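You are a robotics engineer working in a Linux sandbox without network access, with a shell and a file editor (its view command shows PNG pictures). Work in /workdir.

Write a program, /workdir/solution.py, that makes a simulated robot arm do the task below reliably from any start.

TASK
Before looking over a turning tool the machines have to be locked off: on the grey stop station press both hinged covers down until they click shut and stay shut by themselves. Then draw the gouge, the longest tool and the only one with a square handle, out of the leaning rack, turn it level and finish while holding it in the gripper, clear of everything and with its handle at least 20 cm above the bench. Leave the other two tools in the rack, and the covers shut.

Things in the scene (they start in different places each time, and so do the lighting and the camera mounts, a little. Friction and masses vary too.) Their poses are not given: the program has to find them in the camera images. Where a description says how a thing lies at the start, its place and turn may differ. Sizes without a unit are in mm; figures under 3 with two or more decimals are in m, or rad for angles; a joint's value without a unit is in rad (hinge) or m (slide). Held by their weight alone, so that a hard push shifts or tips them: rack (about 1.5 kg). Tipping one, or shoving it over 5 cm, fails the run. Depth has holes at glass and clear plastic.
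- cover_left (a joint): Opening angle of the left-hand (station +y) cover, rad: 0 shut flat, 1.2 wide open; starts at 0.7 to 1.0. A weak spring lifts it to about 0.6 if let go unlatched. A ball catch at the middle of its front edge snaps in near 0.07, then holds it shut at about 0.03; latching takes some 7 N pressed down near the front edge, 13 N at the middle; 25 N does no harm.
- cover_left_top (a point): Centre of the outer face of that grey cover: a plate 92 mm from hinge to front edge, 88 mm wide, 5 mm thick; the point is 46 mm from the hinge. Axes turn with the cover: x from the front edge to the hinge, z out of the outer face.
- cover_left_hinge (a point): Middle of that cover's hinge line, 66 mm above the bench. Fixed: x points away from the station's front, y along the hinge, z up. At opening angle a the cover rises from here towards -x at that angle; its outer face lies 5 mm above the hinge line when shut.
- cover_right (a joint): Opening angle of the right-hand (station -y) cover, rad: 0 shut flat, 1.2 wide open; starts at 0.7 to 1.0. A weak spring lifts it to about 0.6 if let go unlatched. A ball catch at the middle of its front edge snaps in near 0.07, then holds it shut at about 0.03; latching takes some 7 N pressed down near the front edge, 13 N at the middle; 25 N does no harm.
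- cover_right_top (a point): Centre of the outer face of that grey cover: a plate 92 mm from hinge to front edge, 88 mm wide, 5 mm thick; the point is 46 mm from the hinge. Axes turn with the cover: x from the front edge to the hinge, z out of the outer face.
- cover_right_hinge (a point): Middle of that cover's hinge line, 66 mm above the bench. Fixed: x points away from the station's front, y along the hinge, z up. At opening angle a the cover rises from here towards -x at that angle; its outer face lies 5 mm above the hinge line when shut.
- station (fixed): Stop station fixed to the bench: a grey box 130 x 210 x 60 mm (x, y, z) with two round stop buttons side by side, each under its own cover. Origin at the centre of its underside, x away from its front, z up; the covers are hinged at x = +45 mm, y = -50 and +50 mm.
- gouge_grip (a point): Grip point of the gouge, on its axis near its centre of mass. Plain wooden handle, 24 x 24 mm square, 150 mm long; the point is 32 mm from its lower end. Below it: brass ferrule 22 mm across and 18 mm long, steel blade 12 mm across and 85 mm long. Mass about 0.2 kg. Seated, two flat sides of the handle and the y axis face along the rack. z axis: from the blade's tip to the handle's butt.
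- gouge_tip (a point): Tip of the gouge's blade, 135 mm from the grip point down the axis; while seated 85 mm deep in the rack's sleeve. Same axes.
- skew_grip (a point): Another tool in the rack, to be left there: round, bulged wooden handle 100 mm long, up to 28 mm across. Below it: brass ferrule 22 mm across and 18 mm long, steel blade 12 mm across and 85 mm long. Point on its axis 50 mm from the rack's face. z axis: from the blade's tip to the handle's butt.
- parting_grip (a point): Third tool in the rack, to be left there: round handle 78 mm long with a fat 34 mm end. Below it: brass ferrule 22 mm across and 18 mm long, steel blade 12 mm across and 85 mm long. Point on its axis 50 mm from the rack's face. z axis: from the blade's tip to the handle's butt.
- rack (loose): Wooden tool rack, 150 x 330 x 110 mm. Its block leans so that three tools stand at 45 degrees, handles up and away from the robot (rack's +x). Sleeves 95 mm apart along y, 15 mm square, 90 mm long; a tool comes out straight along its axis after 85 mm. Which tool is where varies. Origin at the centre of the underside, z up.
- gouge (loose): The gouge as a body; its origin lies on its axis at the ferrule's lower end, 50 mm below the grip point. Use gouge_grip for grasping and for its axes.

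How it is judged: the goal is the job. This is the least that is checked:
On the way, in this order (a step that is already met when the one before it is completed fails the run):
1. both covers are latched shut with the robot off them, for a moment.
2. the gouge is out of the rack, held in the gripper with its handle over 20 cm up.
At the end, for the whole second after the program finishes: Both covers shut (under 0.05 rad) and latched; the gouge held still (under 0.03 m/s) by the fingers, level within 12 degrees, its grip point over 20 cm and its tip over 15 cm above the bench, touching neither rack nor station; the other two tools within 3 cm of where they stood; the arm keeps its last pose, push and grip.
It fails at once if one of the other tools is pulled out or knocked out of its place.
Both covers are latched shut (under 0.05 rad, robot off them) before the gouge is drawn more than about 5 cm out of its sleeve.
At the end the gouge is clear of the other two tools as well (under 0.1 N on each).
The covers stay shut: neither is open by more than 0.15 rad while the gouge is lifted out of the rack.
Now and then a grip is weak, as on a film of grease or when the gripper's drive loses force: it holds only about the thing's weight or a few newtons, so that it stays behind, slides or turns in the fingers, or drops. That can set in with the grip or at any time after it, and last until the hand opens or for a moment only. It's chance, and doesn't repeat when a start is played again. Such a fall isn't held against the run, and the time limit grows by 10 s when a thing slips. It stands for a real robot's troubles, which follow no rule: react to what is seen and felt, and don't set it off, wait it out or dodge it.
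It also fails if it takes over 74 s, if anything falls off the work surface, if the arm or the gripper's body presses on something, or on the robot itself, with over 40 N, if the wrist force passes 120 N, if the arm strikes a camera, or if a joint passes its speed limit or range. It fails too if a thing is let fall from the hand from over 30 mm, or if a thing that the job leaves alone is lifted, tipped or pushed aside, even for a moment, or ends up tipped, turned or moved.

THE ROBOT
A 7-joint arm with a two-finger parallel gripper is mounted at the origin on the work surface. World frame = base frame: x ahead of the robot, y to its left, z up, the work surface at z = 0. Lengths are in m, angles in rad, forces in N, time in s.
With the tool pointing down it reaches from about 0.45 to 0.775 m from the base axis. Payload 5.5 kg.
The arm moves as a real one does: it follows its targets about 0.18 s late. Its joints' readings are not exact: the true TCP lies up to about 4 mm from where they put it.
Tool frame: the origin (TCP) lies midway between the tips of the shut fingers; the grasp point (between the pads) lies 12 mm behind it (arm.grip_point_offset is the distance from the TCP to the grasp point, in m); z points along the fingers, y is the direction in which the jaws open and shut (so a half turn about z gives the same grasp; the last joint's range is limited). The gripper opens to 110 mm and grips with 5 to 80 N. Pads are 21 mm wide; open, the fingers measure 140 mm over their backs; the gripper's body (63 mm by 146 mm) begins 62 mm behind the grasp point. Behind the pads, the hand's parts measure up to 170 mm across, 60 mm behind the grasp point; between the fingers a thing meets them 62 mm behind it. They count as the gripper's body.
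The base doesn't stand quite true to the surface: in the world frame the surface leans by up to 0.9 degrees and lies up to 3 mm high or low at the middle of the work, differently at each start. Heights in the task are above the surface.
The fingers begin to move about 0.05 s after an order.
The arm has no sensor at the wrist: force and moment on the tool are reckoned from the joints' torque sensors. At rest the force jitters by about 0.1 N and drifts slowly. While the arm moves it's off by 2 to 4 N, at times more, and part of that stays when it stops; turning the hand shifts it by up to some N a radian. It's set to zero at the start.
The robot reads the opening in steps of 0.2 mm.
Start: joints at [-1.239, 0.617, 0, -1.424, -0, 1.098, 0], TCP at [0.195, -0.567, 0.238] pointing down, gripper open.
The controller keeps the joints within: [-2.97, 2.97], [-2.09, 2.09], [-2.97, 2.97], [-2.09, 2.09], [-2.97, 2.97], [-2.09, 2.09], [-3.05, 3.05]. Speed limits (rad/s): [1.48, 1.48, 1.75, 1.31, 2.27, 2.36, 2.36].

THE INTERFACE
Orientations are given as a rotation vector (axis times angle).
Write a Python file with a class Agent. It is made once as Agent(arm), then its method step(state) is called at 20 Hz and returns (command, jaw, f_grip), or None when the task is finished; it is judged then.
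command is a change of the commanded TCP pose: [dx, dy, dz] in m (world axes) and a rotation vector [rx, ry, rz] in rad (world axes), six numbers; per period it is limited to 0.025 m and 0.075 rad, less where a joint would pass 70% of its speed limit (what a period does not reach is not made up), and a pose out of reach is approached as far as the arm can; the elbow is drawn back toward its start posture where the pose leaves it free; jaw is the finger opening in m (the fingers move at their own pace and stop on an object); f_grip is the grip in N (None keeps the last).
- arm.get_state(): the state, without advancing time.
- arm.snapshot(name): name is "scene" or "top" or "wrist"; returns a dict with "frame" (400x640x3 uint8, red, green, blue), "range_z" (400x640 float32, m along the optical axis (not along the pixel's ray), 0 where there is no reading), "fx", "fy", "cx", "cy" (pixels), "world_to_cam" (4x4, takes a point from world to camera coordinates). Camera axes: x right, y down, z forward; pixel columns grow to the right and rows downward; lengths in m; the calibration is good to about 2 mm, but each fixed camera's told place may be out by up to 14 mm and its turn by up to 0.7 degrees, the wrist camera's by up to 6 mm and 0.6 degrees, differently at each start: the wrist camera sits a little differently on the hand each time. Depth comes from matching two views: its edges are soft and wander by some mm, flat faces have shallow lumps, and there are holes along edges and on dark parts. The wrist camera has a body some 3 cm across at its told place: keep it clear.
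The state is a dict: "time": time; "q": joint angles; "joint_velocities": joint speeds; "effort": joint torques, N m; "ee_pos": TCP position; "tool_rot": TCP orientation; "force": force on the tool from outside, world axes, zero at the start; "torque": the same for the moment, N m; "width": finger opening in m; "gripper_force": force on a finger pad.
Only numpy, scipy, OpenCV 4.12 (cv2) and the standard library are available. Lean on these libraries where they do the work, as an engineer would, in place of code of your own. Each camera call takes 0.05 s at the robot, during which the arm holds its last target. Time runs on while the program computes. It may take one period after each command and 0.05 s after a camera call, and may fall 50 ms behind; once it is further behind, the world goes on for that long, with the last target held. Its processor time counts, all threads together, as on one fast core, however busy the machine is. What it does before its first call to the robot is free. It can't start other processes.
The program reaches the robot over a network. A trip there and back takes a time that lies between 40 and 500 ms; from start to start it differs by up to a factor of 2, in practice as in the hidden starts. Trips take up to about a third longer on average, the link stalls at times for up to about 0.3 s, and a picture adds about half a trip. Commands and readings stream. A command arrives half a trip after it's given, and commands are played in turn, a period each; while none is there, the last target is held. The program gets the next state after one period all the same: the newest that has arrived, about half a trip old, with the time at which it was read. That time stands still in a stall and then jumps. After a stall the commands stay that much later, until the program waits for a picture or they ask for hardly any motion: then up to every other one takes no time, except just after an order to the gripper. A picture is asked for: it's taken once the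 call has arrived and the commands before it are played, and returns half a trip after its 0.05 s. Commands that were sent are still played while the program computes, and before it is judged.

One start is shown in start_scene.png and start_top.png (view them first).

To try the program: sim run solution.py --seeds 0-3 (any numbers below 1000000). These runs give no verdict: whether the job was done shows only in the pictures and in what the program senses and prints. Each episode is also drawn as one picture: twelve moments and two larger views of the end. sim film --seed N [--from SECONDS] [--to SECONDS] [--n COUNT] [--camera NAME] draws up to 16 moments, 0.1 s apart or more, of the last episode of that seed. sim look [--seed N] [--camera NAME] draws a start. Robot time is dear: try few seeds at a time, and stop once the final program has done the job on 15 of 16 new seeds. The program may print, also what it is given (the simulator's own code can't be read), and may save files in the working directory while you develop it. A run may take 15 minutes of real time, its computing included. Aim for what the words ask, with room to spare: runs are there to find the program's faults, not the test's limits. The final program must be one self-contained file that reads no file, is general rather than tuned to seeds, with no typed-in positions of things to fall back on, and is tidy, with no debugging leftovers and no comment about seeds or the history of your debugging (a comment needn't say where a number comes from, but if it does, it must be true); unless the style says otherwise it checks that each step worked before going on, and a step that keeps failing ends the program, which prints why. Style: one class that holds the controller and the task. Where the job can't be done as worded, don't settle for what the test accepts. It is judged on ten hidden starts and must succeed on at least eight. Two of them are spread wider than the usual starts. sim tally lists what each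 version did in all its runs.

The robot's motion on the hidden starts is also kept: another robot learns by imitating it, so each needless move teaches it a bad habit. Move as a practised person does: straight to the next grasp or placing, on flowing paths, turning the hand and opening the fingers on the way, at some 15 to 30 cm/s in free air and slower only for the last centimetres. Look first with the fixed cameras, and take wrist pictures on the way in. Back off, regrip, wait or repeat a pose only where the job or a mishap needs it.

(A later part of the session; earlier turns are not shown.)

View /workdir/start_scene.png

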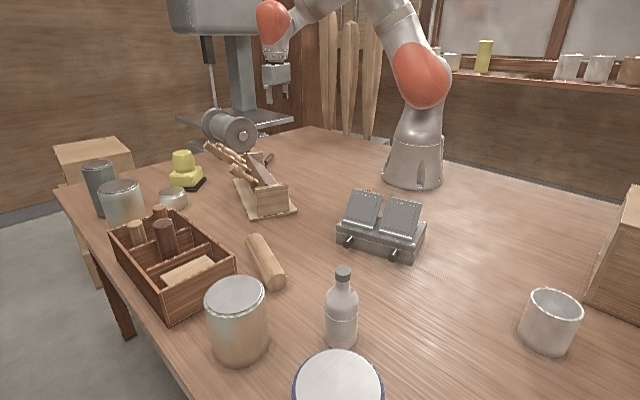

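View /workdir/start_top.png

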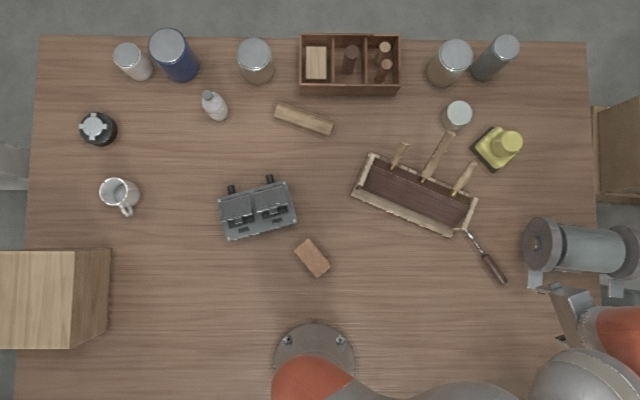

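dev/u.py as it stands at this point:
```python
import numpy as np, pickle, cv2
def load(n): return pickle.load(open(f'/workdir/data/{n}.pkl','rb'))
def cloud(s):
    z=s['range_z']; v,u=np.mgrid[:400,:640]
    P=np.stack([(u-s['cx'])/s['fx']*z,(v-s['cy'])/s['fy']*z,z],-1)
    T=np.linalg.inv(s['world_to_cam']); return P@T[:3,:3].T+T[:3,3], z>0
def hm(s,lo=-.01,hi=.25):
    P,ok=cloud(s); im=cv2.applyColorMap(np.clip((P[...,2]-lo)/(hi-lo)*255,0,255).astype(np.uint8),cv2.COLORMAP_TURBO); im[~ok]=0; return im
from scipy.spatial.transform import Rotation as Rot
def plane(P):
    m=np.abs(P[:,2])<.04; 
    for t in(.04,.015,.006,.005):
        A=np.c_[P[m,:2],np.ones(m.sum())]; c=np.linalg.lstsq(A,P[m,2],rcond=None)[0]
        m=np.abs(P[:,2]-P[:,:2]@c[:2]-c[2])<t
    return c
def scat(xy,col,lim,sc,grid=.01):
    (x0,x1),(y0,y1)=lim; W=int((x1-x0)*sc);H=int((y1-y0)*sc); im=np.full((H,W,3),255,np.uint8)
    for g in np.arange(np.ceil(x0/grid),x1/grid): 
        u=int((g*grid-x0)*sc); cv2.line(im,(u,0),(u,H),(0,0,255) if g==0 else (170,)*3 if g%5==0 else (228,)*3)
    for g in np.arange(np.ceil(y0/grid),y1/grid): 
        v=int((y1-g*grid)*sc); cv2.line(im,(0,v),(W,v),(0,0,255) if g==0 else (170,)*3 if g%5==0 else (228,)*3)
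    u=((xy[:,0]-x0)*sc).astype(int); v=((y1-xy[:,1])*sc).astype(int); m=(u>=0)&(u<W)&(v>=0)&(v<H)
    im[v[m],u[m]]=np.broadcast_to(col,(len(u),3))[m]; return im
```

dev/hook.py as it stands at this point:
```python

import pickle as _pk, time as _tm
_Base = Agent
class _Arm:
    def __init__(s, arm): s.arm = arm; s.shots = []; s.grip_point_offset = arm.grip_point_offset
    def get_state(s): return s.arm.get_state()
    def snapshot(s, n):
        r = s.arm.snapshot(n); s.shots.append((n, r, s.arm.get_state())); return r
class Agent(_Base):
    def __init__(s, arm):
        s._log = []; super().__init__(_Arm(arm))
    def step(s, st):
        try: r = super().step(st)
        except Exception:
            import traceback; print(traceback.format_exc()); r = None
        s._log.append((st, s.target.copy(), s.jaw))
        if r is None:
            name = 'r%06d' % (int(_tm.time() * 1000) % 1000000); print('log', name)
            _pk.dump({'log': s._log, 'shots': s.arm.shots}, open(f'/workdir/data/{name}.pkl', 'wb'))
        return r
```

```bash
cd /workdir; cat > solution.py <<'E'
"""Latch the stop station's two covers, then draw the gouge from its rack and hold it level.

The top camera finds the station and the rack; the wrist camera refines each on the way in.
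Both covers are pressed at once, one under each finger. Poses are 4x4 matrices. The task is a
generator that yields one TCP target per control period.
"""
from itertools import product

import cv2
import numpy as np
from scipy.interpolate import BPoly
from scipy.ndimage import maximum_filter
from scipy.optimize import least_squares
from scipy.spatial.transform import Rotation, Slerp

cv2.setNumThreads(1)

UP = np.array([0.0, 0.0, 1.0])
TRIES = 4

# Arm and motion
PERIOD = 0.05
SHOULDER_Z, UPPER_ARM, FOREARM, WRIST_TO_TCP = 0.36, 0.42, 0.40, 0.284
JOINT_SPEEDS = 0.55 * np.array([1.48, 1.48, 1.75, 1.31, 2.27, 2.36, 2.36])
JOINTS_LOW = np.array([-2.0, -1.0, -1.0, -2.0, -1.5, 0.42, -2.0])    # clear of the stops and of a
JOINTS_HIGH = np.array([2.0, 1.9, 1.0, -0.55, 1.5, 1.92, 2.0])       # straight elbow or wrist
FREE_SPEED, TURN_SPEED, ACCELERATION = 0.28, 0.9, 0.7

# Hand, in the tool frame
FINGER_HALF_WIDTH, FINGER_THICKNESS, BODY_EDGE_Z = 0.0105, 0.015, -0.078
GRIP_FORCE = 50.0

# Station: the origin is the centre of its underside
HINGE_X, HINGE_Z, COVER_YS, COVER_THICKNESS = 0.045, 0.066, (0.05, -0.05), 0.005
PRESS_RADIUS, PRESS_JAW, PRESS_ANGLE = 0.071, 0.085, 0.033

# Rack: the origin is on the bench, under the middle of the block's ridge
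RIDGE_Z, SLOT_YS = 0.11, (-0.095, 0.0, 0.095)
SLEEVE_AXIS = np.array([1.0, 0.0, 1.0]) / np.sqrt(2)
MOUTH_X, MOUTH_Z = 0.02, 0.09

# Gouge: the origin is its grip point and z runs to the butt
HANDLE_WIDTH, HANDLE_START, BUTT, FERRULE_START, TIP = 0.024, -0.032, 0.118, -0.05, -0.135
TIP_CLEARANCE, HOLD_HEIGHT = 0.03, 0.27

# Height map of the bench
CELL, MAP_ORIGIN, MAP_SHAPE = 0.005, np.array([0.15, -0.75]), (170, 300)


class Agent:
    def __init__(self, arm):
        self.arm = arm
        self.state = self.target = None
        self.jaw = PRESS_JAW
        self.script = self.task()

    def step(self, state):
        self.state = state
        if self.target is None:
            self.target = self.hand()
        try:
            pose = next(self.script)
        except StopIteration:
            return None
        except RuntimeError as failure:
            print(f"Stopped: {failure}.")
            return None
        shift = pose[:3, 3] - self.target[:3, 3]
        turn = Rotation.from_matrix(pose[:3, :3] @ self.target[:3, :3].T).as_rotvec()
        self.target = pose
        return np.r_[shift, turn], self.jaw, GRIP_FORCE

    # ------------------------------------------------------------------ the task

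    def task(self):
        self.calibrate_wrist_camera()
        self.survey()
        yield from self.shut_covers()
        gouge = self.seated_gouge()
        for attempt in range(TRIES):
            if attempt:
                gouge = yield from self.find_gouge(gouge)
            else:
                gouge = self.sight_in_rack()
                if gouge is None:
                    raise RuntimeError("the longest tool in the rack is not the square-handled gouge")
            yield from self.grasp(gouge)
            if (yield from self.withdraw(gouge)) and (yield from self.level()):
                print("Done: the covers are latched and the gouge is held level.")
                return
            gouge = self.target @ self.held
        raise RuntimeError("the gouge keeps slipping out of the grip")

    def shut_covers(self):
        """Latch both covers. They are checked from over the gouge, the hand's next stop."""
        angles = (0.85, 0.85)
        for attempt in range(TRIES):
            self.jaw = PRESS_JAW
            view = self.station @ self.pose((HINGE_X, 0, 0.21), (0, np.pi + self.press_tilt(), 0))
            yield from self.travel(view, rise=0.09)
            angles = self.fit_station(self.look("wrist"), angles)
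            yield from self.press(max(angles), PRESS_ANGLE - 0.008 * attempt)
            yield from self.travel(self.gouge_view(self.seated_gouge(), 0.10), rise=0.22, jaw=0.06)
            still_open = self.covers_open()
            if not any(still_open):
                return
            print("A cover did not latch; pressing again.")
            angles = np.where(still_open, 0.6, PRESS_ANGLE)
        raise RuntimeError("the covers do not stay shut")

    def press(self, from_angle, to_angle):
        """Swing the covers down through their catches, stopping short of the hard stop."""
        tilt = self.press_tilt()
        start = from_angle + 0.08
        swing = np.array([self.press_pose(a, tilt) for a in np.linspace(start, 0.17, 30)])
        latch = np.array([self.press_pose(a, tilt) for a in np.linspace(0.17, to_angle, 10)])
        lead_in = swing[0, :3, 3] + 6 * (swing[0, :3, 3] - swing[1, :3, 3])
        idle, pushes = self.state["force"][2], []

        def bottomed():
            pushes.append(self.state["force"][2] - idle)
            return pushes[-1] > 45

        yield from self.follow(self.curve(swing[0], [lead_in], 0.2), (swing, 0.13), (latch, 0.035), until=bottomed)
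        for _ in range(TRIES):
            yield from self.arrive(0.0008, until=bottomed)
            clicked = np.any((np.maximum.accumulate(pushes) > 14) & (np.array(pushes) < 7))
            if bottomed() or clicked or pushes[-1] < 7:
                return
            yield self.pose(-0.001 * UP) @ self.target

    def grasp(self, gouge):
        """Close the fingers on the handle's flats; regrip if the hand feels weak."""
        pose, self.jaw = self.plan_grasp(gouge, self.nearby)
        opening = self.jaw
        near = pose @ self.pose((0, 0, -0.02))
        lead_in = near[:3, 3] - 0.5 * np.linalg.norm(near[:3, 3] - self.target[:3, 3]) * near[:3, 2]
        yield from self.follow(self.curve(near, [lead_in], 0.2, turn_by=0.6), self.curve(pose, speed=0.08, start=near))
        yield from self.hold(0.15)
        self.held = np.linalg.inv(pose) @ gouge
        for _ in range(TRIES):
            self.jaw = 0.0
            yield from self.wait(self.grip_firm, 1.6)
            if self.grip_firm() or self.hand_empty():
                return
            print("The grip feels weak; regripping.")
            yield from self.release(opening)
        raise RuntimeError("the gripper does not close firmly on the handle")

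    def withdraw(self, gouge):
        """Draw the gouge out of its sleeve, or lift it from where it lies. True if it came."""
        depth = self.depth_in_sleeve(gouge)
        if depth is None:
            yield from self.follow(self.plan_lift(gouge), until=self.hand_empty)
            return self.measure_hold()
        # The gouge sags in its sleeve: midway between the two axes the blade runs free.
        axis = (gouge[:3, 2] + self.rack[:3, :3] @ SLEEVE_AXIS) / 2
        yield from self.slide((depth + TIP_CLEARANCE) * axis, 0.15, until=self.hand_empty)
        if not self.measure_hold():
            return False
        left = self.depth_in_sleeve(self.target @ self.held)
        if left is None:
            return True
        if left < 0:
            yield from self.slide((left + TIP_CLEARANCE) * axis, 0.15, until=self.hand_empty)
            return True
        print("The gouge slid in the fingers; seating it to regrip.")
        yield from self.slide(-max(depth - left - 0.004, 0.001) * axis, 0.08)
        yield from self.release(0.06)
        return False

    def level(self):
        """Turn the gouge level at the holding height. True once it is seen to rest there."""
        for _ in range(TRIES):
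            planned, goal = self.held, self.plan_level()
            if goal is None:
                break
            rise = np.clip(goal[2, 3] - self.target[2, 3], 0, 0.06)
            yield from self.follow(self.curve(goal, [self.target[:3, 3] + rise * UP]), until=self.hand_empty)
            yield from self.arrive(0.003, until=self.hand_empty)
            if not self.measure_hold():
                return False
            if not self.grip_firm():
                break
            moved = np.linalg.inv(planned) @ self.held
            if moved[2, 2] > np.cos(0.05) and np.linalg.norm(moved[:3, 3]) < 0.006:
                return True
            print("The gouge moved in the fingers; levelling it again.")
        yield from self.lay_down()
        return False

    def lay_down(self):
        """Put the gouge on a free patch of the bench, so that it can be gripped afresh."""
        print("The hold is not secure; laying the gouge down to regrip.")
        place = self.plan_place()
        above = self.pose((self.target[2, 3] - place[2, 3]) * UP) @ place
        near = self.pose(0.03 * UP) @ place
        yield from self.follow(self.curve(above), until=self.hand_empty)
        idle = self.state["force"][2]
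        yield from self.follow(self.curve(near, speed=0.15), self.curve(place, speed=0.04, start=near),
                               until=lambda: self.hand_empty() or self.state["force"][2] - idle > 15)
        yield from self.arrive(0.003)
        yield from self.release(0.06)

    def find_gouge(self, last_seen):
        """Find a gouge that has left the hand, and end with the hand over it."""
        seated = self.seated_gouge()
        in_rack = self.local(seated, last_seen[:3, 3])
        self.jaw = 0.06
        if np.hypot(*in_rack[:2]) < 0.02:
            yield from self.travel(self.gouge_view(seated, 0.10), rise=0.08)
            gouge = self.sight_in_rack()
            if gouge is not None:
                return gouge
        print("Looking for the gouge on the bench.")
        bearing = np.arctan2(last_seen[1, 3], last_seen[0, 3])
        for aside in (0.7, -0.7):
            park = self.pose(rotvec=np.clip(bearing + aside, -1.0, 1.2) * UP) @ self.pose((0.52, 0, 0.32), (0, np.pi, 0))
            yield from self.travel(park, rise=max(0.36 - self.target[2, 3], 0.03))
            yield from self.arrive(0.003)
            handle = self.spot_handle(last_seen[:2, 3])
            if handle is None:
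                continue
            yield from self.travel(self.gouge_view(handle, 0.23), rise=0.03)
            gouge = self.sight_on_bench(handle)
            if gouge is not None:
                return gouge
        raise RuntimeError("the dropped gouge cannot be found")

    # ------------------------------------------------------------------ planning

    def press_pose(self, angle, tilt):
        """TCP pose with the fingertips on the covers at this opening angle."""
        lift = COVER_THICKNESS + FINGER_HALF_WIDTH * abs(np.sin(angle - tilt))
        hinge = self.station @ self.pose((HINGE_X, 0, HINGE_Z), (0, angle, 0))
        return hinge @ self.pose((-PRESS_RADIUS, 0, lift), (0, np.pi + tilt - angle, 0))

    def press_tilt(self):
        """The least lean of the hand that brings the whole press within reach."""
        for tilt in sorted(np.linspace(-0.4, 0.4, 17), key=abs):
            if self.reachable([self.press_pose(a, tilt) for a in (0.0, 1.1)]).all():
                return tilt
        raise RuntimeError("the station is out of reach")

    def seated_gouge(self):
        mouth = np.array([MOUTH_X, self.slot_y, MOUTH_Z])
        return self.rack @ self.pose(mouth - FERRULE_START * SLEEVE_AXIS, (0, np.pi / 4 + 0.04, 0))

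    def depth_in_sleeve(self, gouge):
        """How deep the tip is in the sleeve; None if it is well clear or off the sleeve's line."""
        mouth = self.rack @ self.pose((MOUTH_X, self.slot_y, MOUTH_Z), (0, np.pi / 4, 0))
        x, y, z = self.local(mouth, gouge[:3, 3] + TIP * gouge[:3, 2])
        return -z if np.hypot(x, y) < 0.015 and -0.1 < z < 0.012 and gouge[:3, 2] @ mouth[:3, 2] > 0.96 else None

    def plan_grasp(self, gouge, obstacles=None):
        """Best reachable, unobstructed grasp and finger opening: square-on and at the grip point if possible."""
        across = min(gouge[:3, 0], gouge[:3, 1], key=lambda side: abs(side[2]))
        down = np.cross(across, gouge[:3, 2])
        down *= -np.sign(down[2])
        square_on = gouge.copy()
        square_on[:3, :3] = np.c_[-gouge[:3, 2], np.cross(gouge[:3, 2], down), down]
        options = sorted(product(np.linspace(-0.8, 0.8, 17), (0, 0.015, -0.015, 0.03, 0.05, 0.075), (0, np.pi)),
                         key=lambda o: abs(o[0]) + 25 * abs(o[1]) + 0.1 * o[2])
        leans, offsets, flips = np.transpose(options)
        poses = np.tile(square_on, (len(options), 1, 1))
        poses[:, :3, :3] = square_on[:3, :3] @ Rotation.from_euler("YZ", np.c_[leans, flips]).as_matrix()
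        poses[:, :3, 3] += offsets[:, None] * gouge[:3, 2] + self.arm.grip_point_offset * poses[:, :3, 2]
        lowest = self.local(self.bench, poses[:, :3, 3])[:, 2] - FINGER_HALF_WIDTH * np.abs(poses[:, 2, 0])
        poses[:, 2, 3] += np.maximum(0.005 - lowest, 0)
        lifted = poses.copy()
        if self.depth_in_sleeve(gouge) is not None:
            lifted[:, :3, 3] += 0.12 * gouge[:3, 2]
        poses = poses[self.reachable(poses) & self.reachable(lifted) & (poses[:, 2, 2] < -0.7)]
        for pose, jaw in product(poses, (0.06, 0.04)):
            if obstacles is None or self.hand_fits(pose, jaw, obstacles):
                return pose, jaw
        raise RuntimeError("the gouge lies where the hand cannot get at it")

    def hand_fits(self, pose, jaw, obstacles):
        """Whether fingers, body and camera can come in along the tool axis without touching."""
        x, y, z = self.local(pose, obstacles).T
        outward = np.abs(y) - jaw / 2
        fingers = (np.abs(x) < FINGER_HALF_WIDTH + 0.004) & (outward > -0.003) & (outward < FINGER_THICKNESS + 0.004) & (z < 0.001)
        body = (np.abs(x) < 0.037) & (np.abs(y) < 0.088) & (z < -0.067)
        camera = (x < 0) & (x > -0.1) & (np.abs(y) < 0.035) & (z < -0.11)
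        return np.sum(fingers | body | camera) < 4

    def gouge_view(self, gouge, distance):
        """Pose on the way in to the grasp from which the wrist camera sees the whole handle."""
        grasp = self.plan_grasp(gouge)[0]
        views = [grasp @ self.pose((-0.02, 0, -distance))]
        for shift in np.arange(0, 0.2, 0.02):
            outward = grasp[:3, 3] * (1, 1, 0) / np.hypot(*grasp[:2, 3])
            views += [self.pose(side * shift * outward) @ views[0] for side in (1, -1)]
        return views[np.argmax(self.reachable(views))]

    def plan_lift(self, gouge):
        """Path that lifts a lying gouge, first out from under anything that overhangs it."""
        spine = gouge[:3, 3] + np.linspace(TIP, BUTT, 26)[:, None] * gouge[:3, 2]

        def overhangs(shift):
            d = self.nearby[:, None] - (spine + shift)
            return np.sum(np.any((np.hypot(d[..., 0], d[..., 1]) < 0.016) & (d[..., 2] > 0.02), axis=1))

        shift = min((s * self.rack[:3, 0] for s in np.arange(0, 0.13, 0.03)), key=lambda s: max(overhangs(s), 3))
        start = self.target[:3, 3]
        rise = max(HOLD_HEIGHT - 0.07 - start[2], 0.05)
        return self.curve(self.pose(shift + rise * UP) @ self.target,
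                          [start + 0.03 * UP, start + shift + 0.02 * UP, start + shift + 0.04 * UP], 0.2)

    def levelled(self):
        """The present target, turned about the TCP so that the held gouge is level."""
        axis = (self.target @ self.held)[:3, 2]
        pivot = np.cross(UP, axis)
        pose = self.pose(rotvec=np.arcsin(axis[2]) * pivot / np.linalg.norm(pivot)) @ self.target
        pose[:3, 3] = self.target[:3, 3]
        return pose

    def plan_level(self):
        """Nearest reachable pose that holds the gouge level and high; None if there is none."""
        level = self.levelled()
        outward = level[:3, 3] * (1, 1, 0) / np.hypot(*level[:2, 3])
        rise = HOLD_HEIGHT - (level @ self.held)[2, 3]
        shifts = np.array([r * outward + (rise + z) * UP for r in np.linspace(-0.4, 0.2, 61) for z in (0, 0.04, 0.08)])
        poses = np.tile(level, (len(shifts), 1, 1))
        poses[:, :3, 3] += shifts[np.argsort(np.linalg.norm(shifts, axis=1))]
        poses = poses[self.reachable(poses)]
        return poses[0] if len(poses) else None

    def plan_place(self):
        """Nearest reachable pose that rests the held gouge on bare bench."""
        level = self.levelled() if self.levelled()[2, 2] < -0.7 else self.target
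        heading = np.arctan2(*(level @ self.held)[1::-1, 2])
        footprint = np.vstack([self.patch((TIP - 0.02, BUTT + 0.02), (-0.035, 0.035), 0, 0, 0.01),
                               self.patch((-0.06, 0.06), (-0.09, 0.09), 0, 0, 0.01)])
        spots = self.patch((0.3, 0.72), (-0.5, 0.5), 0, 0, 0.02)[:, :2]
        options = []
        for turn in np.radians(np.arange(-90, 91, 15)):
            heights = self.sample(self.heights, spots, heading + turn, footprint)
            free = spots[~np.any(heights > 0.012, axis=1) & (np.isnan(heights).mean(axis=1) < 0.1)] + self.top_error
            poses = np.tile(self.pose(rotvec=turn * UP) @ level, (len(free), 1, 1))
            poses[:, :3, 3] = np.c_[free, np.full(len(free), 0.014)] @ self.bench[:3, :3].T + self.bench[:3, 3]
            options += [(np.linalg.norm(p[:2, 3] - level[:2, 3]) + 0.15 * abs(turn), p) for p in poses]
        for _, pose in sorted(options, key=lambda option: option[0]):
            if self.reachable([pose, self.pose(HOLD_HEIGHT * UP) @ pose]).all():
                return pose
        raise RuntimeError("the hold is not secure and there is no room to lay the gouge down")

    # ------------------------------------------------------------------ seeing

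    @staticmethod
    def cloud(shot, stride):
        """Camera-frame points of a picture, without the smear along depth edges."""
        z = shot["range_z"]
        kernel = np.ones((3, 3), np.uint8)
        jump = cv2.dilate(z, kernel) - cv2.erode(np.where(z > 0, z, np.float32(9)), kernel)
        v, u = (stride * i for i in np.nonzero(((z > 0) & (jump < 0.025 * z))[::stride, ::stride]))
        z = z[v, u]
        return np.c_[(u - shot["cx"]) / shot["fx"] * z, (v - shot["cy"]) / shot["fy"] * z, z]

    def calibrate_wrist_camera(self):
        """Correct the camera's told place on the hand from where it sees the hand itself."""
        shot = self.arm.snapshot("wrist")
        self.told_mount = shot["world_to_cam"] @ self.hand()
        p = self.local(self.told_mount, self.cloud(shot, 2))
        half = self.state["width"] / 2
        body = p[(np.abs(p[:, 1]) < 0.04) & (p[:, 2] < -0.065)]
        fronts, insides = [], []
        for side in (1, -1):
            finger = p[(np.abs(p[:, 0]) < 0.025) & (np.abs(p[:, 2] + 0.035) < 0.025) & (np.abs(side * p[:, 1] - half) < 0.025)]
            fronts.append(np.median(finger[side * finger[:, 1] > np.percentile(side * finger[:, 1], 60), 0]))
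            insides.append(np.median(finger[(np.abs(finger[:, 0] - fronts[-1] - 0.01) < 0.006) & (finger[:, 2] < -0.036), 1]))
        error = [np.mean(fronts) + FINGER_HALF_WIDTH, np.mean(insides), np.percentile(body[:, 2], 99) - BODY_EDGE_Z]
        self.mount = self.told_mount @ self.pose(np.nan_to_num(error).clip(-0.009, 0.009))

    def look(self, camera):
        """Wrist camera: world points without the hand. Fixed camera: points over the bench it sees."""
        shot = self.arm.snapshot(camera)
        if camera != "wrist":
            p = self.local(shot["world_to_cam"], self.cloud(shot, 1 if camera == "top" else 2))
            return self.local(self.fit_bench(p), p)
        self.seen_from = np.linalg.inv(shot["world_to_cam"]) @ self.told_mount
        p = self.local(self.mount, self.cloud(shot, 2))
        outward = np.abs(p[:, 1]) - self.state["width"] / 2
        fingers = (np.abs(p[:, 0]) < 0.02) & (p[:, 2] < 0.01) & (outward > -0.003) & (outward < 0.025)
        body = (p[:, 0] > -0.035) & (p[:, 2] < -0.068)
        return self.local(np.linalg.inv(self.seen_from), p[~(fingers | body)])

    def fit_bench(self, points):
        points = self.thin(points, 8000)
        points = points[(points[:, 0] > 0.15) & (points[:, 0] < 0.9) & (np.abs(points[:, 1]) < 0.65)]
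        terms = np.c_[points[:, :2], np.ones(len(points))]
        plane = np.zeros(3)
        for band in (0.04, 0.015, 0.007, 0.005):
            near = np.abs(points[:, 2] - terms @ plane) < band
            plane = np.linalg.lstsq(terms[near], points[near, 2], rcond=None)[0]
        return self.pose((0, 0, plane[2]), (plane[1], -plane[0], 0))

    @staticmethod
    def height_map(points):
        cells = np.floor((points[:, :2] - MAP_ORIGIN) / CELL).astype(int)
        inside = np.all((cells >= 0) & (cells < MAP_SHAPE), axis=1) & (points[:, 2] < 0.24)
        heights = np.full(MAP_SHAPE, np.nan, np.float32)
        np.fmax.at(heights, tuple(cells[inside].T), points[inside, 2].astype(np.float32))
        return heights

    @staticmethod
    def patch(xs, ys, low, high, step=0.015):
        """Template rows (x, y, least height, greatest height) on a grid."""
        x, y = np.meshgrid(*(np.linspace(a, b, round((b - a) / step) + 1) for a, b in (xs, ys)))
        return np.c_[x.ravel(), y.ravel(), np.full(x.size, low), np.full(x.size, high)]

    @staticmethod
    def sample(heights, centres, yaw, template):
        """Map heights under a template, one row per centre."""
        offsets = template[:, :2] @ np.array([[np.cos(yaw), np.sin(yaw)], [-np.sin(yaw), np.cos(yaw)]])
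        i, j = (((centres[:, None, k] + offsets[:, k] - MAP_ORIGIN[k]) / CELL).astype(int).clip(0, MAP_SHAPE[k] - 1) for k in (0, 1))
        return heights[i, j]

    def match(self, heights, template, centre_heights, tolerance=0.02):
        """Best pose of a template on a height map, with its misfit from 0 to 1."""
        def best(centres, yaws):
            costs = []
            for yaw in yaws:
                h = self.sample(heights, centres, yaw, template)
                miss = (np.maximum(template[:, 2] - h, h - template[:, 3]) / tolerance).clip(0, 1)
                costs.append(np.where(np.isnan(h), 0.3, miss).mean(axis=1))
            k, n = np.unravel_index(np.argmin(costs), np.shape(costs))
            return centres[n], yaws[k], costs[k][n]

        coarse = heights[::2, ::2]
        cells = np.argwhere((coarse > centre_heights[0]) & (coarse < centre_heights[1]))
        if not len(cells):
            return None, 1.0
        centre, yaw, _ = best(MAP_ORIGIN + (2 * cells + 0.5) * CELL, np.radians(np.arange(-90, 90, 7.5)))
        around = self.patch((-0.012, 0.012), (-0.012, 0.012), 0, 0, 0.003)[:, :2]
        centre, yaw, cost = best(centre + around, yaw + np.radians(np.arange(-6, 7)))
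        return self.pose((*centre, 0), yaw * UP), cost

    def survey(self):
        """Find the station, the rack and the slot of the longest tool with the top camera."""
        points = self.look("top")
        self.heights = self.height_map(points)
        self.bench = np.eye(4)
        patch = self.patch
        station = [patch((x, x), (-0.097, 0.097), 0.052, 0.08) for x in (-0.058, -0.045, 0.058)]
        station += [patch((0, 0.015), (y - 0.035, y + 0.035), 0.085, 0.15) for y in COVER_YS]
        station += [patch((x, x), (-0.1, 0.1), -0.01, 0.04) for x in (-0.076, 0.078)]
        station += [patch((-0.06, 0.06), (y, y), -0.01, 0.03) for y in (-0.115, 0.115)]
        self.station, misfit = self.match(self.heights, np.vstack(station), (0.075, 0.15))
        if misfit > 0.2:
            raise RuntimeError("the stop station is not in sight")
        rack = [patch((x, x), (-0.14, 0.14), RIDGE_Z + x - 0.003, RIDGE_Z + x + 0.005, 0.02) for x in (-0.045, -0.03, -0.015, 0)]
        rack += [patch((-0.085, -0.085), (-0.14, 0.14), -0.01, 0.025, 0.02)]
        rack += [patch((-0.05, 0.03), (y, y), -0.01, 0.03) for y in (-0.175, 0.175)]
        rack += [patch((0.03, 0.075), (y, y), 0.105, 0.18) for y in SLOT_YS]
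        rack += [patch((0.06, 0.09), (y, y), -0.01, 0.05) for y in (-0.0475, 0.0475)]
        self.rack, misfit = self.match(self.heights, np.vstack(rack), (0.095, 0.125))
        if misfit > 0.2:
            raise RuntimeError("the rack is not in sight")
        x, y, z = self.local(self.rack, points[points[:, 2] > 0.15]).T
        far_out = y[(x > 0.105) & (x < 0.15) & (np.abs(z - x - 0.08) < 0.025)]
        self.slot_y = max(SLOT_YS, key=lambda slot: np.sum(np.abs(far_out - slot) < 0.025))
        self.top_station, self.top_rack = self.station, self.rack

    def fit_station(self, points, angles):
        """Refine the station's pose from wrist points and return the covers' angles."""
        self.bench = self.fit_bench(points)
        guess = self.bench @ self.top_station
        p = self.local(guess, points)
        p = self.thin(p[(np.abs(p[:, 0]) < 0.09) & (np.abs(p[:, 1]) < 0.13) & (p[:, 2] > 0.052) & (p[:, 2] < 0.16)], 900)

        def misfit(x):
            q = self.local(self.pose(x[:3], x[3] * UP), p)
            faces = [self.box_distance(q, (0, 0, 0.06), (0.126, 0.204, 0))]
            for y, angle in zip(COVER_YS, x[4:]):
                cover = self.local(self.pose((HINGE_X, y, HINGE_Z), (0, angle, 0)), q)
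                faces.append(self.box_distance(cover, (-0.046, 0, COVER_THICKNESS), (0.09, 0.082, 0)))
            return np.min(faces, axis=0)

        x = np.r_[0, 0, 0, 0, angles]
        for scale in (0.01, 0.003):
            fit = least_squares(misfit, x, loss="cauchy", f_scale=scale, x_scale=[1, 1, 1, 10, 10, 10], ftol=1e-3, max_nfev=30)
            x = fit.x
        if len(p) < 300 or np.mean(fit.fun < 0.003) < 0.7:
            raise RuntimeError("the wrist camera does not recognise the stop station")
        self.station = guess @ self.pose(x[:3], x[3] * UP)
        self.top_error = self.station[:2, 3] - self.top_station[:2, 3]
        return x[4:]

    def covers_open(self):
        """For each cover, whether it stands up; an unlatched one springs well clear of the box."""
        for camera in ("scene", "top"):
            x, y, z = self.local(np.linalg.inv(self.bench) @ self.station, self.look(camera)).T
            heights = [z[(np.abs(x) < 0.06) & (np.abs(y - side) < 0.025) & (z > 0.055) & (z < 0.16)] for side in COVER_YS]
            if min(map(len, heights)) > 25:
                return [np.mean(h > 0.095) > 0.1 for h in heights]
        raise RuntimeError("no camera can see whether the covers are shut")

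    def sight_in_rack(self):
        """Refine the rack's pose with the wrist camera; the gouge's pose if it is in its sleeve."""
        points = self.look("wrist")
        guess = self.bench @ self.pose(np.r_[self.top_error, 0]) @ self.top_rack
        p = self.local(guess, points)
        between_tools = np.abs(p[:, 1, None] - SLOT_YS).min(axis=1) > 0.025
        ridge = self.thin(p[between_tools & (np.abs(p[:, 0]) < 0.05) & (np.abs(p[:, 1]) < 0.125) & (p[:, 2] > 0.082) & (p[:, 2] < 0.118)], 500)
        if len(ridge) < 100:
            raise RuntimeError("the wrist camera does not see the rack")

        def misfit(x):
            q = self.local(self.pose((x[0], 0, x[1]), x[2] * UP), ridge)
            return q[:, 2] + np.abs(q[:, 0]) - RIDGE_Z

        x = least_squares(misfit, np.zeros(3), loss="soft_l1", f_scale=0.001, ftol=1e-4).x
        self.rack = guess @ self.pose((x[0], 0, x[1]), x[2] * UP)
        gouge = self.fit_gouge(points, self.seated_gouge())
        if gouge is None or self.depth_in_sleeve(gouge) is None:
            return None
        self.slot_y = self.local(self.rack, gouge[:3, 3] + FERRULE_START * gouge[:3, 2])[1]
        self.note_obstacles(points, gouge)
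        return gouge

    def spot_handle(self, near):
        """Rough pose of a handle-like bar that was not there in the survey; either end may be the butt."""
        heights = self.height_map(self.look("top"))
        xy = MAP_ORIGIN + (np.moveaxis(np.indices(MAP_SHAPE), 0, -1) + 0.5) * CELL
        cells = np.dstack([xy, np.zeros(MAP_SHAPE)])
        in_rack, in_station = self.local(self.top_rack, cells), self.local(self.top_station, cells)
        before = np.nan_to_num(self.heights)
        before[(in_rack[..., 0] > 0.04) & (in_rack[..., 0] < 0.22) & (np.abs(in_rack[..., 1] - self.slot_y) < 0.04)] = 0
        before[np.all(np.abs(in_station[..., :2]) < (0.07, 0.11), axis=-1)] = 0.072
        raised = heights - maximum_filter(before, 2)
        raised[np.linalg.norm(xy - near, axis=-1) > 0.45] = 0
        bar = [self.patch((-0.065, 0.065), (-0.003, 0.003), 0.014, 0.2, 0.006)]
        bar += [self.patch((-0.065, 0.065), (y, y), -0.2, 0.008, 0.01) for y in (-0.026, 0.026)]
        bar += [self.patch((x, x), (-0.008, 0.008), -0.2, 0.014, 0.008) for x in (-0.1, 0.1)]
        handle, misfit = self.match(raised, np.vstack(bar), (0.012, 0.2), tolerance=0.008)
        if misfit > 0.3:
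            return None
        spine = self.patch((-0.06, 0.06), (0, 0), 0, 0, 0.005)
        tops = self.sample(heights, handle[None, :2, 3], np.arctan2(handle[1, 0], handle[0, 0]), spine)[0]
        seen = np.isfinite(tops)
        slope, top = least_squares(lambda c: np.polyval(c, spine[seen, 0]) - tops[seen], (0, 0.03), loss="soft_l1", f_scale=0.002).x
        centre = self.bench @ self.pose(np.r_[self.top_error, max(top - 0.01, 0.012)]) @ handle
        return centre @ self.pose(rotvec=(0, np.pi / 2 - np.arctan(slope), 0))

    def sight_on_bench(self, handle):
        """Pose of the gouge whose handle is about there, the end with the blade being the tip."""
        points = self.look("wrist")
        self.bench = self.fit_bench(points)
        raised = points[self.local(self.bench, points)[:, 2] > 0.006]
        middle = (HANDLE_START + BUTT) / 2
        gouge = self.fit_gouge(raised, handle @ self.pose((0, 0, -middle)))
        if gouge is None:
            return None
        flipped = gouge @ self.pose((0, 0, 2 * middle), (0, np.pi, 0))
        gouge = max(gouge, flipped, key=lambda g: self.length_seen(raised, g, TIP, HANDLE_START))
        self.note_obstacles(points, gouge)
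        return gouge

    def fit_gouge(self, points, gouge):
        """Fit the square handle to the points near a guess; None if it does not fit."""
        centre, size = (0, 0, (HANDLE_START + BUTT) / 2), (HANDLE_WIDTH, HANDLE_WIDTH, BUTT - HANDLE_START)
        for reach, scale in ((0.02, 0.005), (0.01, 0.002), (0.005, 0.001)):
            p = self.local(gouge, points)
            p = self.thin(p[(self.box_distance(p, centre, size) < reach) & (p[:, 2] > HANDLE_START)], 400)
            if len(p) < 60:
                return None

            def misfit(x):
                q = self.local(self.pose(x[:3], x[3:]), p)
                # The slight pull to the axis centres the handle when only one face is seen.
                return np.r_[self.box_distance(q, centre, size), 0.1 * q[:, 0], 0.1 * q[:, 1]]

            fit = least_squares(misfit, np.zeros(6), loss="soft_l1", f_scale=scale, x_scale=[1, 1, 1, 10, 10, 10], ftol=1e-3, max_nfev=20)
            gouge = gouge @ self.pose(fit.x[:3], fit.x[3:])
        fits = np.mean(np.abs(fit.fun[:len(p)]) < 0.002) > 0.75
        return gouge if fits and self.length_seen(points, gouge, HANDLE_START, BUTT) > 0.11 else None

    def gouge_distance(self, gouge, points):
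        p = self.local(gouge, points)
        radial = np.hypot(p[:, 0], p[:, 1])
        parts = ((np.abs(p[:, :2]).max(axis=1) - HANDLE_WIDTH / 2, HANDLE_START, BUTT),
                 (radial - 0.011, FERRULE_START, HANDLE_START), (radial - 0.006, TIP, FERRULE_START))
        return np.min([np.maximum.reduce([side, low - p[:, 2], p[:, 2] - high]) for side, low, high in parts], axis=0)

    def length_seen(self, points, gouge, low, high):
        """Length of the gouge, between two places on its axis, that has points on it."""
        along = self.local(gouge, points[np.abs(self.gouge_distance(gouge, points)) < 0.003])[:, 2]
        counts, edges = np.histogram(along, round((high - low) / 0.005), (low, high))
        return np.sum(np.diff(edges)[counts > 1])

    def note_obstacles(self, points, gouge):
        points = points[np.linalg.norm(points - gouge[:3, 3], axis=1) < 0.25]
        points = points[self.local(self.bench, points)[:, 2] > 0.007]
        self.nearby = self.thin(points[self.gouge_distance(gouge, points) > 0.006], 6000)

    def measure_hold(self):
        """Update the gouge's pose in the hand from the wrist camera. False if it is not there."""
        if not self.hand_empty():
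            points = self.look("wrist")
            p = self.local(self.seen_from, points)
            pads = -self.arm.grip_point_offset * UP
            p = self.thin(p[(np.abs(p[:, 1]) < 0.007) & (np.linalg.norm(p - pads, axis=1) < 0.16)], 1200)[:, ::2]
            held = self.fit_held(p, pads[::2])
            if held is not None:
                self.held = held
                return True
        print("The gouge is not in the hand.")
        return False

    def fit_held(self, profile, pads):
        """Pose of the gouge between the pads from the (x, z) profile of its upper face."""
        camera = np.linalg.inv(self.mount)[:3:2, 3]
        expected = self.held[:3:2, 2]
        face = np.zeros(len(profile), bool)
        for angle in np.arctan2(*expected[::-1]) + np.radians(np.arange(-70, 71, 1.5)):
            normal = np.array([-np.sin(angle), np.cos(angle)])
            offsets = (profile - pads) @ normal * np.sign((camera - pads) @ normal)
            counts, edges = np.histogram(offsets, 24, (-0.014, 0.034))
            on_line = np.abs(offsets - edges[np.argmax(counts)] - 0.001) < 0.0015
            face = max(face, on_line, key=np.sum)
        if face.sum() < 40:
            return None
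        line = cv2.fitLine(profile[face].astype(np.float32), cv2.DIST_HUBER, 0.001, 1e-5, 1e-4).ravel().astype(float)
        axis = line[:2] * np.sign(line[:2] @ expected)
        normal = np.array([-axis[1], axis[0]])
        normal *= np.sign((camera - pads) @ normal)
        end = np.percentile(profile[face] @ axis, 99.5)
        along = self.held[:3:2, 3] @ axis
        beyond = (end + 0.008) * axis + (line[2:] @ normal) * normal
        _, row, depth = (self.mount @ (beyond[0], 0, beyond[1], 1))[:3]
        if -0.58 < row / depth < 0.38:    # the butt is in sight, between the picture's top and the gripper's body
            along = end - BUTT
        origin = along * axis + (line[2:] @ normal - HANDLE_WIDTH / 2) * normal
        return self.pose((origin[0], 0, origin[1]), (0, np.arctan2(*axis), 0))

    # ------------------------------------------------------------------ moving and feeling

    def hand(self):
        return self.pose(self.state["ee_pos"], self.state["tool_rot"])

    def hand_empty(self):
        return self.state["width"] < 0.008

    def grip_firm(self):
        return self.state["gripper_force"] > 0.6 * GRIP_FORCE and 0.008 < self.state["width"] < 1.5 * HANDLE_WIDTH

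    def release(self, opening):
        self.jaw = opening
        yield from self.wait(lambda: self.state["width"] > opening - 0.003, 1.5)

    def hold(self, seconds):
        for _ in range(round(seconds / PERIOD)):
            yield self.target

    def wait(self, condition, seconds):
        for pose in self.hold(seconds):
            if condition():
                return
            yield pose

    def arrive(self, tolerance, until=lambda: False):
        """Wait for the lagging arm to reach its target."""
        yield from self.wait(lambda: until() or np.linalg.norm(self.state["ee_pos"] - self.target[:3, 3]) < tolerance, 1.5)

    def slide(self, shift, speed, until=lambda: False):
        yield from self.follow(self.curve(self.pose(shift) @ self.target, speed=speed), until=until)

    def travel(self, goal, rise, jaw=None):
        """Arch over to a pose, keeping away from the base; the fingers move once they are off the work."""
        a, b = self.target[:3, 3], goal[:3, 3]
        lean = 0.2 if a[2] > 0.2 else 0.0
        via = np.array([a + lean * (b - a) * (1, 1, 0) + rise * UP, b + lean * (a - b) * (1, 1, 0) + 0.07 * UP])
        if lean:
            via[:, :2] *= np.maximum(0.52 / np.linalg.norm(via[:, :2], axis=1, keepdims=True), 1)
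        for pose in self.follow(self.curve(goal, via)):
            if jaw is not None and pose[2, 3] > 0.2:
                self.jaw = jaw
            yield pose

    def curve(self, end, via=(), speed=FREE_SPEED, turn_by=1.0, start=None):
        """A leg of a path, (poses, speed): a Bezier curve with the hand turning on the way."""
        start = self.target if start is None else start
        s = np.linspace(0, 1, 61)
        turned = np.clip(s / turn_by, 0, 1)
        turned = turned**2 * (3 - 2 * turned)
        # The spin about the fingers goes the way that the last joint's range allows.
        swing = Rotation.align_vectors(end[:3, 2], start[:3, 2])[0].as_rotvec()
        spin = Rotation.from_matrix((self.pose(rotvec=swing) @ start)[:3, :3].T @ end[:3, :3]).as_rotvec()[2]
        needed = np.diff(self.joints([start, end])[:, 6])[0]
        spin += 2 * np.pi * np.round((needed - spin) / (2 * np.pi))
        poses = np.tile(np.eye(4), (len(s), 1, 1))
        poses[:, :3, 3] = BPoly(np.array([start[:3, 3], *via, end[:3, 3]])[:, None], [0, 1])(s)
        poses[:, :3, :3] = (Rotation.from_rotvec(np.outer(turned, swing)) * Rotation.from_matrix(start[:3, :3])
                            * Rotation.from_rotvec(np.outer(turned, spin * UP))).as_matrix()
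        return poses, speed

    def follow(self, *legs, until=lambda: False):
        """Run through the legs without stopping, within the speed and acceleration limits."""
        poses = np.concatenate([legs[0][0][:1]] + [leg[1:] for leg, _ in legs])
        speed = np.concatenate([np.full(len(leg) - 1, v) for leg, v in legs])
        rotations = Rotation.from_matrix(poses[:, :3, :3])
        shift = np.linalg.norm(np.diff(poses[:, :3, 3], axis=0), axis=1)
        turn = (rotations[1:] * rotations[:-1].inv()).magnitude()
        joint_time = (np.abs(np.diff(np.unwrap(self.joints(poses), axis=0), axis=0)) / JOINT_SPEEDS).max(axis=1)
        length = np.maximum(np.hypot(shift, 0.15 * turn), 1e-7)
        limit = length / np.maximum.reduce([shift / speed, turn / TURN_SPEED, joint_time, length])
        v = np.r_[0, np.minimum(limit[1:], limit[:-1]), 0]
        for i in range(len(length)):
            v[i + 1] = min(v[i + 1], np.sqrt(v[i]**2 + 2 * ACCELERATION * length[i]))
        for i in reversed(range(len(length))):
            v[i] = min(v[i], np.sqrt(v[i + 1]**2 + 2 * ACCELERATION * length[i]))
        times = np.r_[0, np.cumsum(2 * length / (v[1:] + v[:-1]))]
        ticks = np.linspace(0, times[-1], int(times[-1] / PERIOD) + 2)[1:]
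        targets = np.tile(np.eye(4), (len(ticks), 1, 1))
        targets[:, :3, 3] = np.transpose([np.interp(ticks, times, c) for c in poses[:, :3, 3].T])
        targets[:, :3, :3] = Slerp(times, rotations)(ticks).as_matrix()
        for target in targets:
            if until():
                return
            yield target

    # ------------------------------------------------------------------ geometry

    @staticmethod
    def pose(position=(0, 0, 0), rotvec=(0, 0, 0)):
        pose = np.eye(4)
        pose[:3, :3] = Rotation.from_rotvec(rotvec).as_matrix()
        pose[:3, 3] = position
        return pose

    @staticmethod
    def local(frame, points):
        return (points - frame[:3, 3]) @ frame[:3, :3]

    @staticmethod
    def thin(points, count):
        return points[np.linspace(0, len(points) - 1, min(count, len(points))).astype(int)]

    @staticmethod
    def box_distance(points, centre, size):
        d = np.abs(points - centre) - np.divide(size, 2)
        return np.linalg.norm(d.clip(0), axis=1) + d.max(axis=1).clip(None, 0)

    @staticmethod
    def joints(poses):
        """Joint angles for TCP poses, with the elbow up as it is at the start."""
        poses = np.asarray(poses)
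        wrist = poses[:, :3, 3] - WRIST_TO_TCP * poses[:, :3, 2] - SHOULDER_Z * UP
        span = np.linalg.norm(wrist, axis=1)
        bend = np.arccos(np.clip((span**2 - UPPER_ARM**2 - FOREARM**2) / (2 * UPPER_ARM * FOREARM), -1, 1))
        swing = np.arctan2(wrist[:, 1], wrist[:, 0])
        lean = np.arccos(wrist[:, 2] / span) - np.arctan2(FOREARM * np.sin(bend), UPPER_ARM + FOREARM * np.cos(bend))
        forearm = Rotation.from_euler("ZY", np.c_[swing, lean + bend])
        hand = (forearm.inv() * Rotation.from_matrix(poses[:, :3, :3])).as_euler("ZYZ")
        return np.c_[swing, lean, np.zeros_like(lean), -bend, hand]

    def reachable(self, poses):
        q = self.joints(poses)
        return np.all((q > JOINTS_LOW) & (q < JOINTS_HIGH), axis=1)
E
cat > dev/hook.py <<'E'

import pickle as _pk, time as _tm
_Base = Agent
class _Arm:
    def __init__(s, arm): s.arm = arm; s.shots = []; s.grip_point_offset = arm.grip_point_offset
    def get_state(s): return s.arm.get_state()
    def snapshot(s, n):
        r = s.arm.snapshot(n); s.shots.append((n, r, s.ag.state)); return r
class Agent(_Base):
    def __init__(s, arm):
        s._log = []; super().__init__(_Arm(arm)); s.arm.ag = s
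    def _p(s, *a): print('%.2f' % s.state['time'], *a)
    def press(s, a, b):
        n = len(s._log); yield from super().press(a, b)
        flat = s.press_pose(0, s.press_tilt())[2, 3]
        s._p('press', s.station[:2, 3].round(3), 'tilt %.2f' % s.press_tilt(), [(round(float(l[0]['ee_pos'][2] - flat) * 1e3, 1), int(l[0]['force'][2])) for l in s._log[n:] if l[0]['ee_pos'][2] - flat < .011], 'last', round((s.state['ee_pos'][2]-flat)*1e3,1), s.state['force'][2].round(1))
    def grasp(s, g):
        s._p('gouge', g[:3, 3].round(3), g[:3, 2].round(2), 'depth', s.depth_in_sleeve(g))
        yield from super().grasp(g)
        s._p('grasped', s.held[:3, 3].round(4), 'ang %.1f' % np.degrees(np.arctan2(s.held[0, 2], s.held[2, 2])), 'w %.4f f %.0f' % (s.state['width'], s.state['gripper_force']), s.state['force'].round(1), s.state['q'].round(2))
    def measure_hold(s):
        r = super().measure_hold(); g = s.target @ s.held
        s._p('hold', r, s.held[:3, 3].round(4), 'ang %.1f' % np.degrees(np.arctan2(s.held[0, 2], s.held[2, 2])), 'world', g[:3, 3].round(3), 'pitch %.1f' % np.degrees(np.arcsin(g[2, 2])), 'w %.4f f %.0f' % (s.state['width'], s.state['gripper_force']))
        return r
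    def tamper(s, r): return r
    def step(s, st):
        try: r = super().step(st)
        except Exception:
            import traceback; print(traceback.format_exc()); r = None
        if r is not None: r = s.tamper(r)
        s._log.append((st, s.target.copy(), s.jaw))
        if r is None:
            name = 'r%06d' % (int(_tm.time() * 1000) % 1000000); print('log', name)
            _pk.dump({'log': s._log, 'shots': s.arm.shots}, open(f'/workdir/data/{name}.pkl', 'wb'))
        return r
E
cat > dev/t3.py <<'E'
import sys; sys.path.insert(0,'..')
from u import *
import solution as S, time
class A:
    grip_point_offset=.0125
    def snapshot(s,n): return s.s
ar=A()
for k in range(8):
    d=load(f'g{k}'); a=S.Agent(ar); a.state=d['st']; a.target=a.hand(); ar.s=d['top']; t=time.process_time(); a.survey()
    g=a.seated_gouge(); p,_=a.plan_grasp(g); v=a.gouge_view(g,.1); a.held=np.linalg.inv(p)@g; a.target=a.pose(.115*g[:3,2])@p; L=a.plan_level(); a.top_error=np.zeros(2)
    t=time.process_time()-t; a.target=L
    try: pl=a.plan_place()[:3,3].round(2)
    except RuntimeError as e: pl=e
    print(a.station[:2,3].round(3),a.rack[:2,3].round(3),a.slot_y,round(a.press_tilt(),2),'tilt %.2f'%np.arccos(-p[2,2]),a.held[:3,3].round(3),L[:3,3].round(2),a.joints([v,p,L])[:,3:].round(1).tolist(),pl,round(t,2))
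for n in ('r325733','r322324'):
    d=load(n); sh=d['shots']; a=S.Agent(ar); a.state=d['log'][0][0]; ar.s=sh[0][1]; a.calibrate_wrist_camera(); ar.s=sh[1][1]; a.survey()
    a.state=sh[2][2]; ar.s=sh[2][1]; print(a.fit_station(a.look('wrist'),(.85,.85)))
    ar.s=sh[4][1]; print(a.covers_open()); ar.s=sh[1][1]; print(a.covers_open())
    a.state=sh[3][2]; ar.s=sh[3][1]; t=time.process_time(); g=a.sight_in_rack(); print(a.depth_in_sleeve(g), a.plan_grasp(g,a.nearby)[1],time.process_time()-t)
    a.held=np.linalg.inv(a.pose(sh[5][2]['ee_pos'],sh[5][2]['tool_rot']))@g; print(a.held[:3,2:].T.round(4).tolist())
    for i in (5,6,9):
        a.state=sh[i][2]; ar.s=sh[i][1]; t=time.process_time(); a.measure_hold(); print(a.held[:3,2:].T.round(4).tolist(),time.process_time()-t)
E
cd dev; OPENBLAS_NUM_THREADS=1 python3 t3.py
```

```text
[0.612 0.18 ] [ 0.452 -0.218] -0.095 0.0 tilt 0.25 [ 0.    -0.    -0.013] [ 0.55 -0.31  0.26] [[-1.7, 0.2, 0.7, -0.6], [-1.7, 0.2, 0.5, -0.7], [-0.7, -0.2, 1.9, -0.3]] [ 0.68 -0.18  0.01] 4.23
[0.452 0.188] [ 0.542 -0.238] 0.095 0.0 tilt 0.25 [ 0.     0.    -0.013] [ 0.6  -0.16  0.26] [[-1.5, -0.0, 0.8, 0.0], [-1.6, -0.0, 0.6, 0.0], [-0.7, 0.0, 1.9, 0.0]] [ 0.32 -0.16  0.01] 2.18
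[0.576 0.282] [ 0.582 -0.082] 0.095 0.0 tilt 0.25 [ 0.     0.    -0.013] [0.62 0.03 0.26] [[-1.6, 0.1, 0.7, -0.2], [-1.7, 0.1, 0.5, -0.2], [-0.7, -0.1, 1.9, -0.1]] [ 0.34 -0.1   0.01] 0.66
[0.59  0.233] [ 0.536 -0.247] 0.0 0.0 tilt 0.25 [ 0.    -0.    -0.013] [ 0.57 -0.26  0.26] [[-1.5, 0.0, 0.8, -0.0], [-1.6, 0.0, 0.6, -0.1], [-0.7, -0.0, 1.9, -0.0]] [ 0.32 -0.18  0.01] 1.58
[0.56  0.255] [ 0.462 -0.184] -0.095 0.0 tilt 0.25 [ 0.     0.    -0.012] [ 0.56 -0.29  0.26] [[-1.8, 0.1, 0.7, -0.5], [-1.8, 0.2, 0.5, -0.5], [-0.7, -0.1, 1.9, -0.2]] [ 0.66 -0.22  0.01] 0.87
[0.436 0.423] [ 0.52  -0.205] 0.0 0.0 tilt 0.25 [ 0.    -0.    -0.013] [ 0.57 -0.24  0.26] [[-1.6, -0.0, 0.7, 0.1], [-1.7, -0.0, 0.5, 0.1], [-0.7, 0.0, 1.9, 0.0]] [ 0.3  -0.14  0.01] 1.58
[0.446 0.224] [ 0.596 -0.127] -0.095 0.0 tilt 0.55 [-0.     0.    -0.012] [ 0.69 -0.17  0.26] [[-1.6, 0.7, 0.5, -1.2], [-1.6, 0.8, 0.4, -1.3], [-0.6, -0.1, 1.7, -0.4]] [ 0.52 -0.4   0.01] 0.21
[0.532 0.273] [ 0.55  -0.075] 0.0 0.0 tilt 0.25 [ 0.    -0.    -0.013] [ 0.61 -0.09  0.26] [[-1.7, -0.0, 0.7, 0.1], [-1.7, -0.0, 0.5, 0.1], [-0.7, 0.0, 1.9, 0.1]] [ 0.48 -0.34  0.01] 0.15
[0.84720928 0.77457244]
[np.False_, np.False_]
[np.True_, np.True_]
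0.08545011823545116 0.06 0.061611654000000016
[[-0.8875, -0.0062, -0.4609], [0.0, 0.0001, -0.0124]]
[[-0.8883, -0.0, -0.4592], [-0.0001, 0.0, -0.0121]] 0.0181760959999977
[[-0.8881, -0.0, -0.4597], [-0.0001, 0.0, -0.0121]] 0.02466935300000017
[[-0.8877, -0.0, -0.4604], [-0.0001, 0.0, -0.0121]] 0.018579169000002338
[0.98622889 0.78646828]
[np.False_, np.False_]
[np.True_, np.True_]
0.08458066386231385 0.06 0.06121234900000161
[[-0.8882, -0.0014, -0.4595], [0.0, 0.0002, -0.0124]]
[[-0.8879, -0.0, -0.4601], [-0.0001, 0.0, -0.0123]] 0.017845647999997993
[[-0.8876, -0.0, -0.4606], [-0.0, 0.0, -0.0123]] 0.01785550700000016
[[-0.8873, -0.0, -0.4612], [-0.0001, 0.0, -0.0122]] 0.01744010699999876
```

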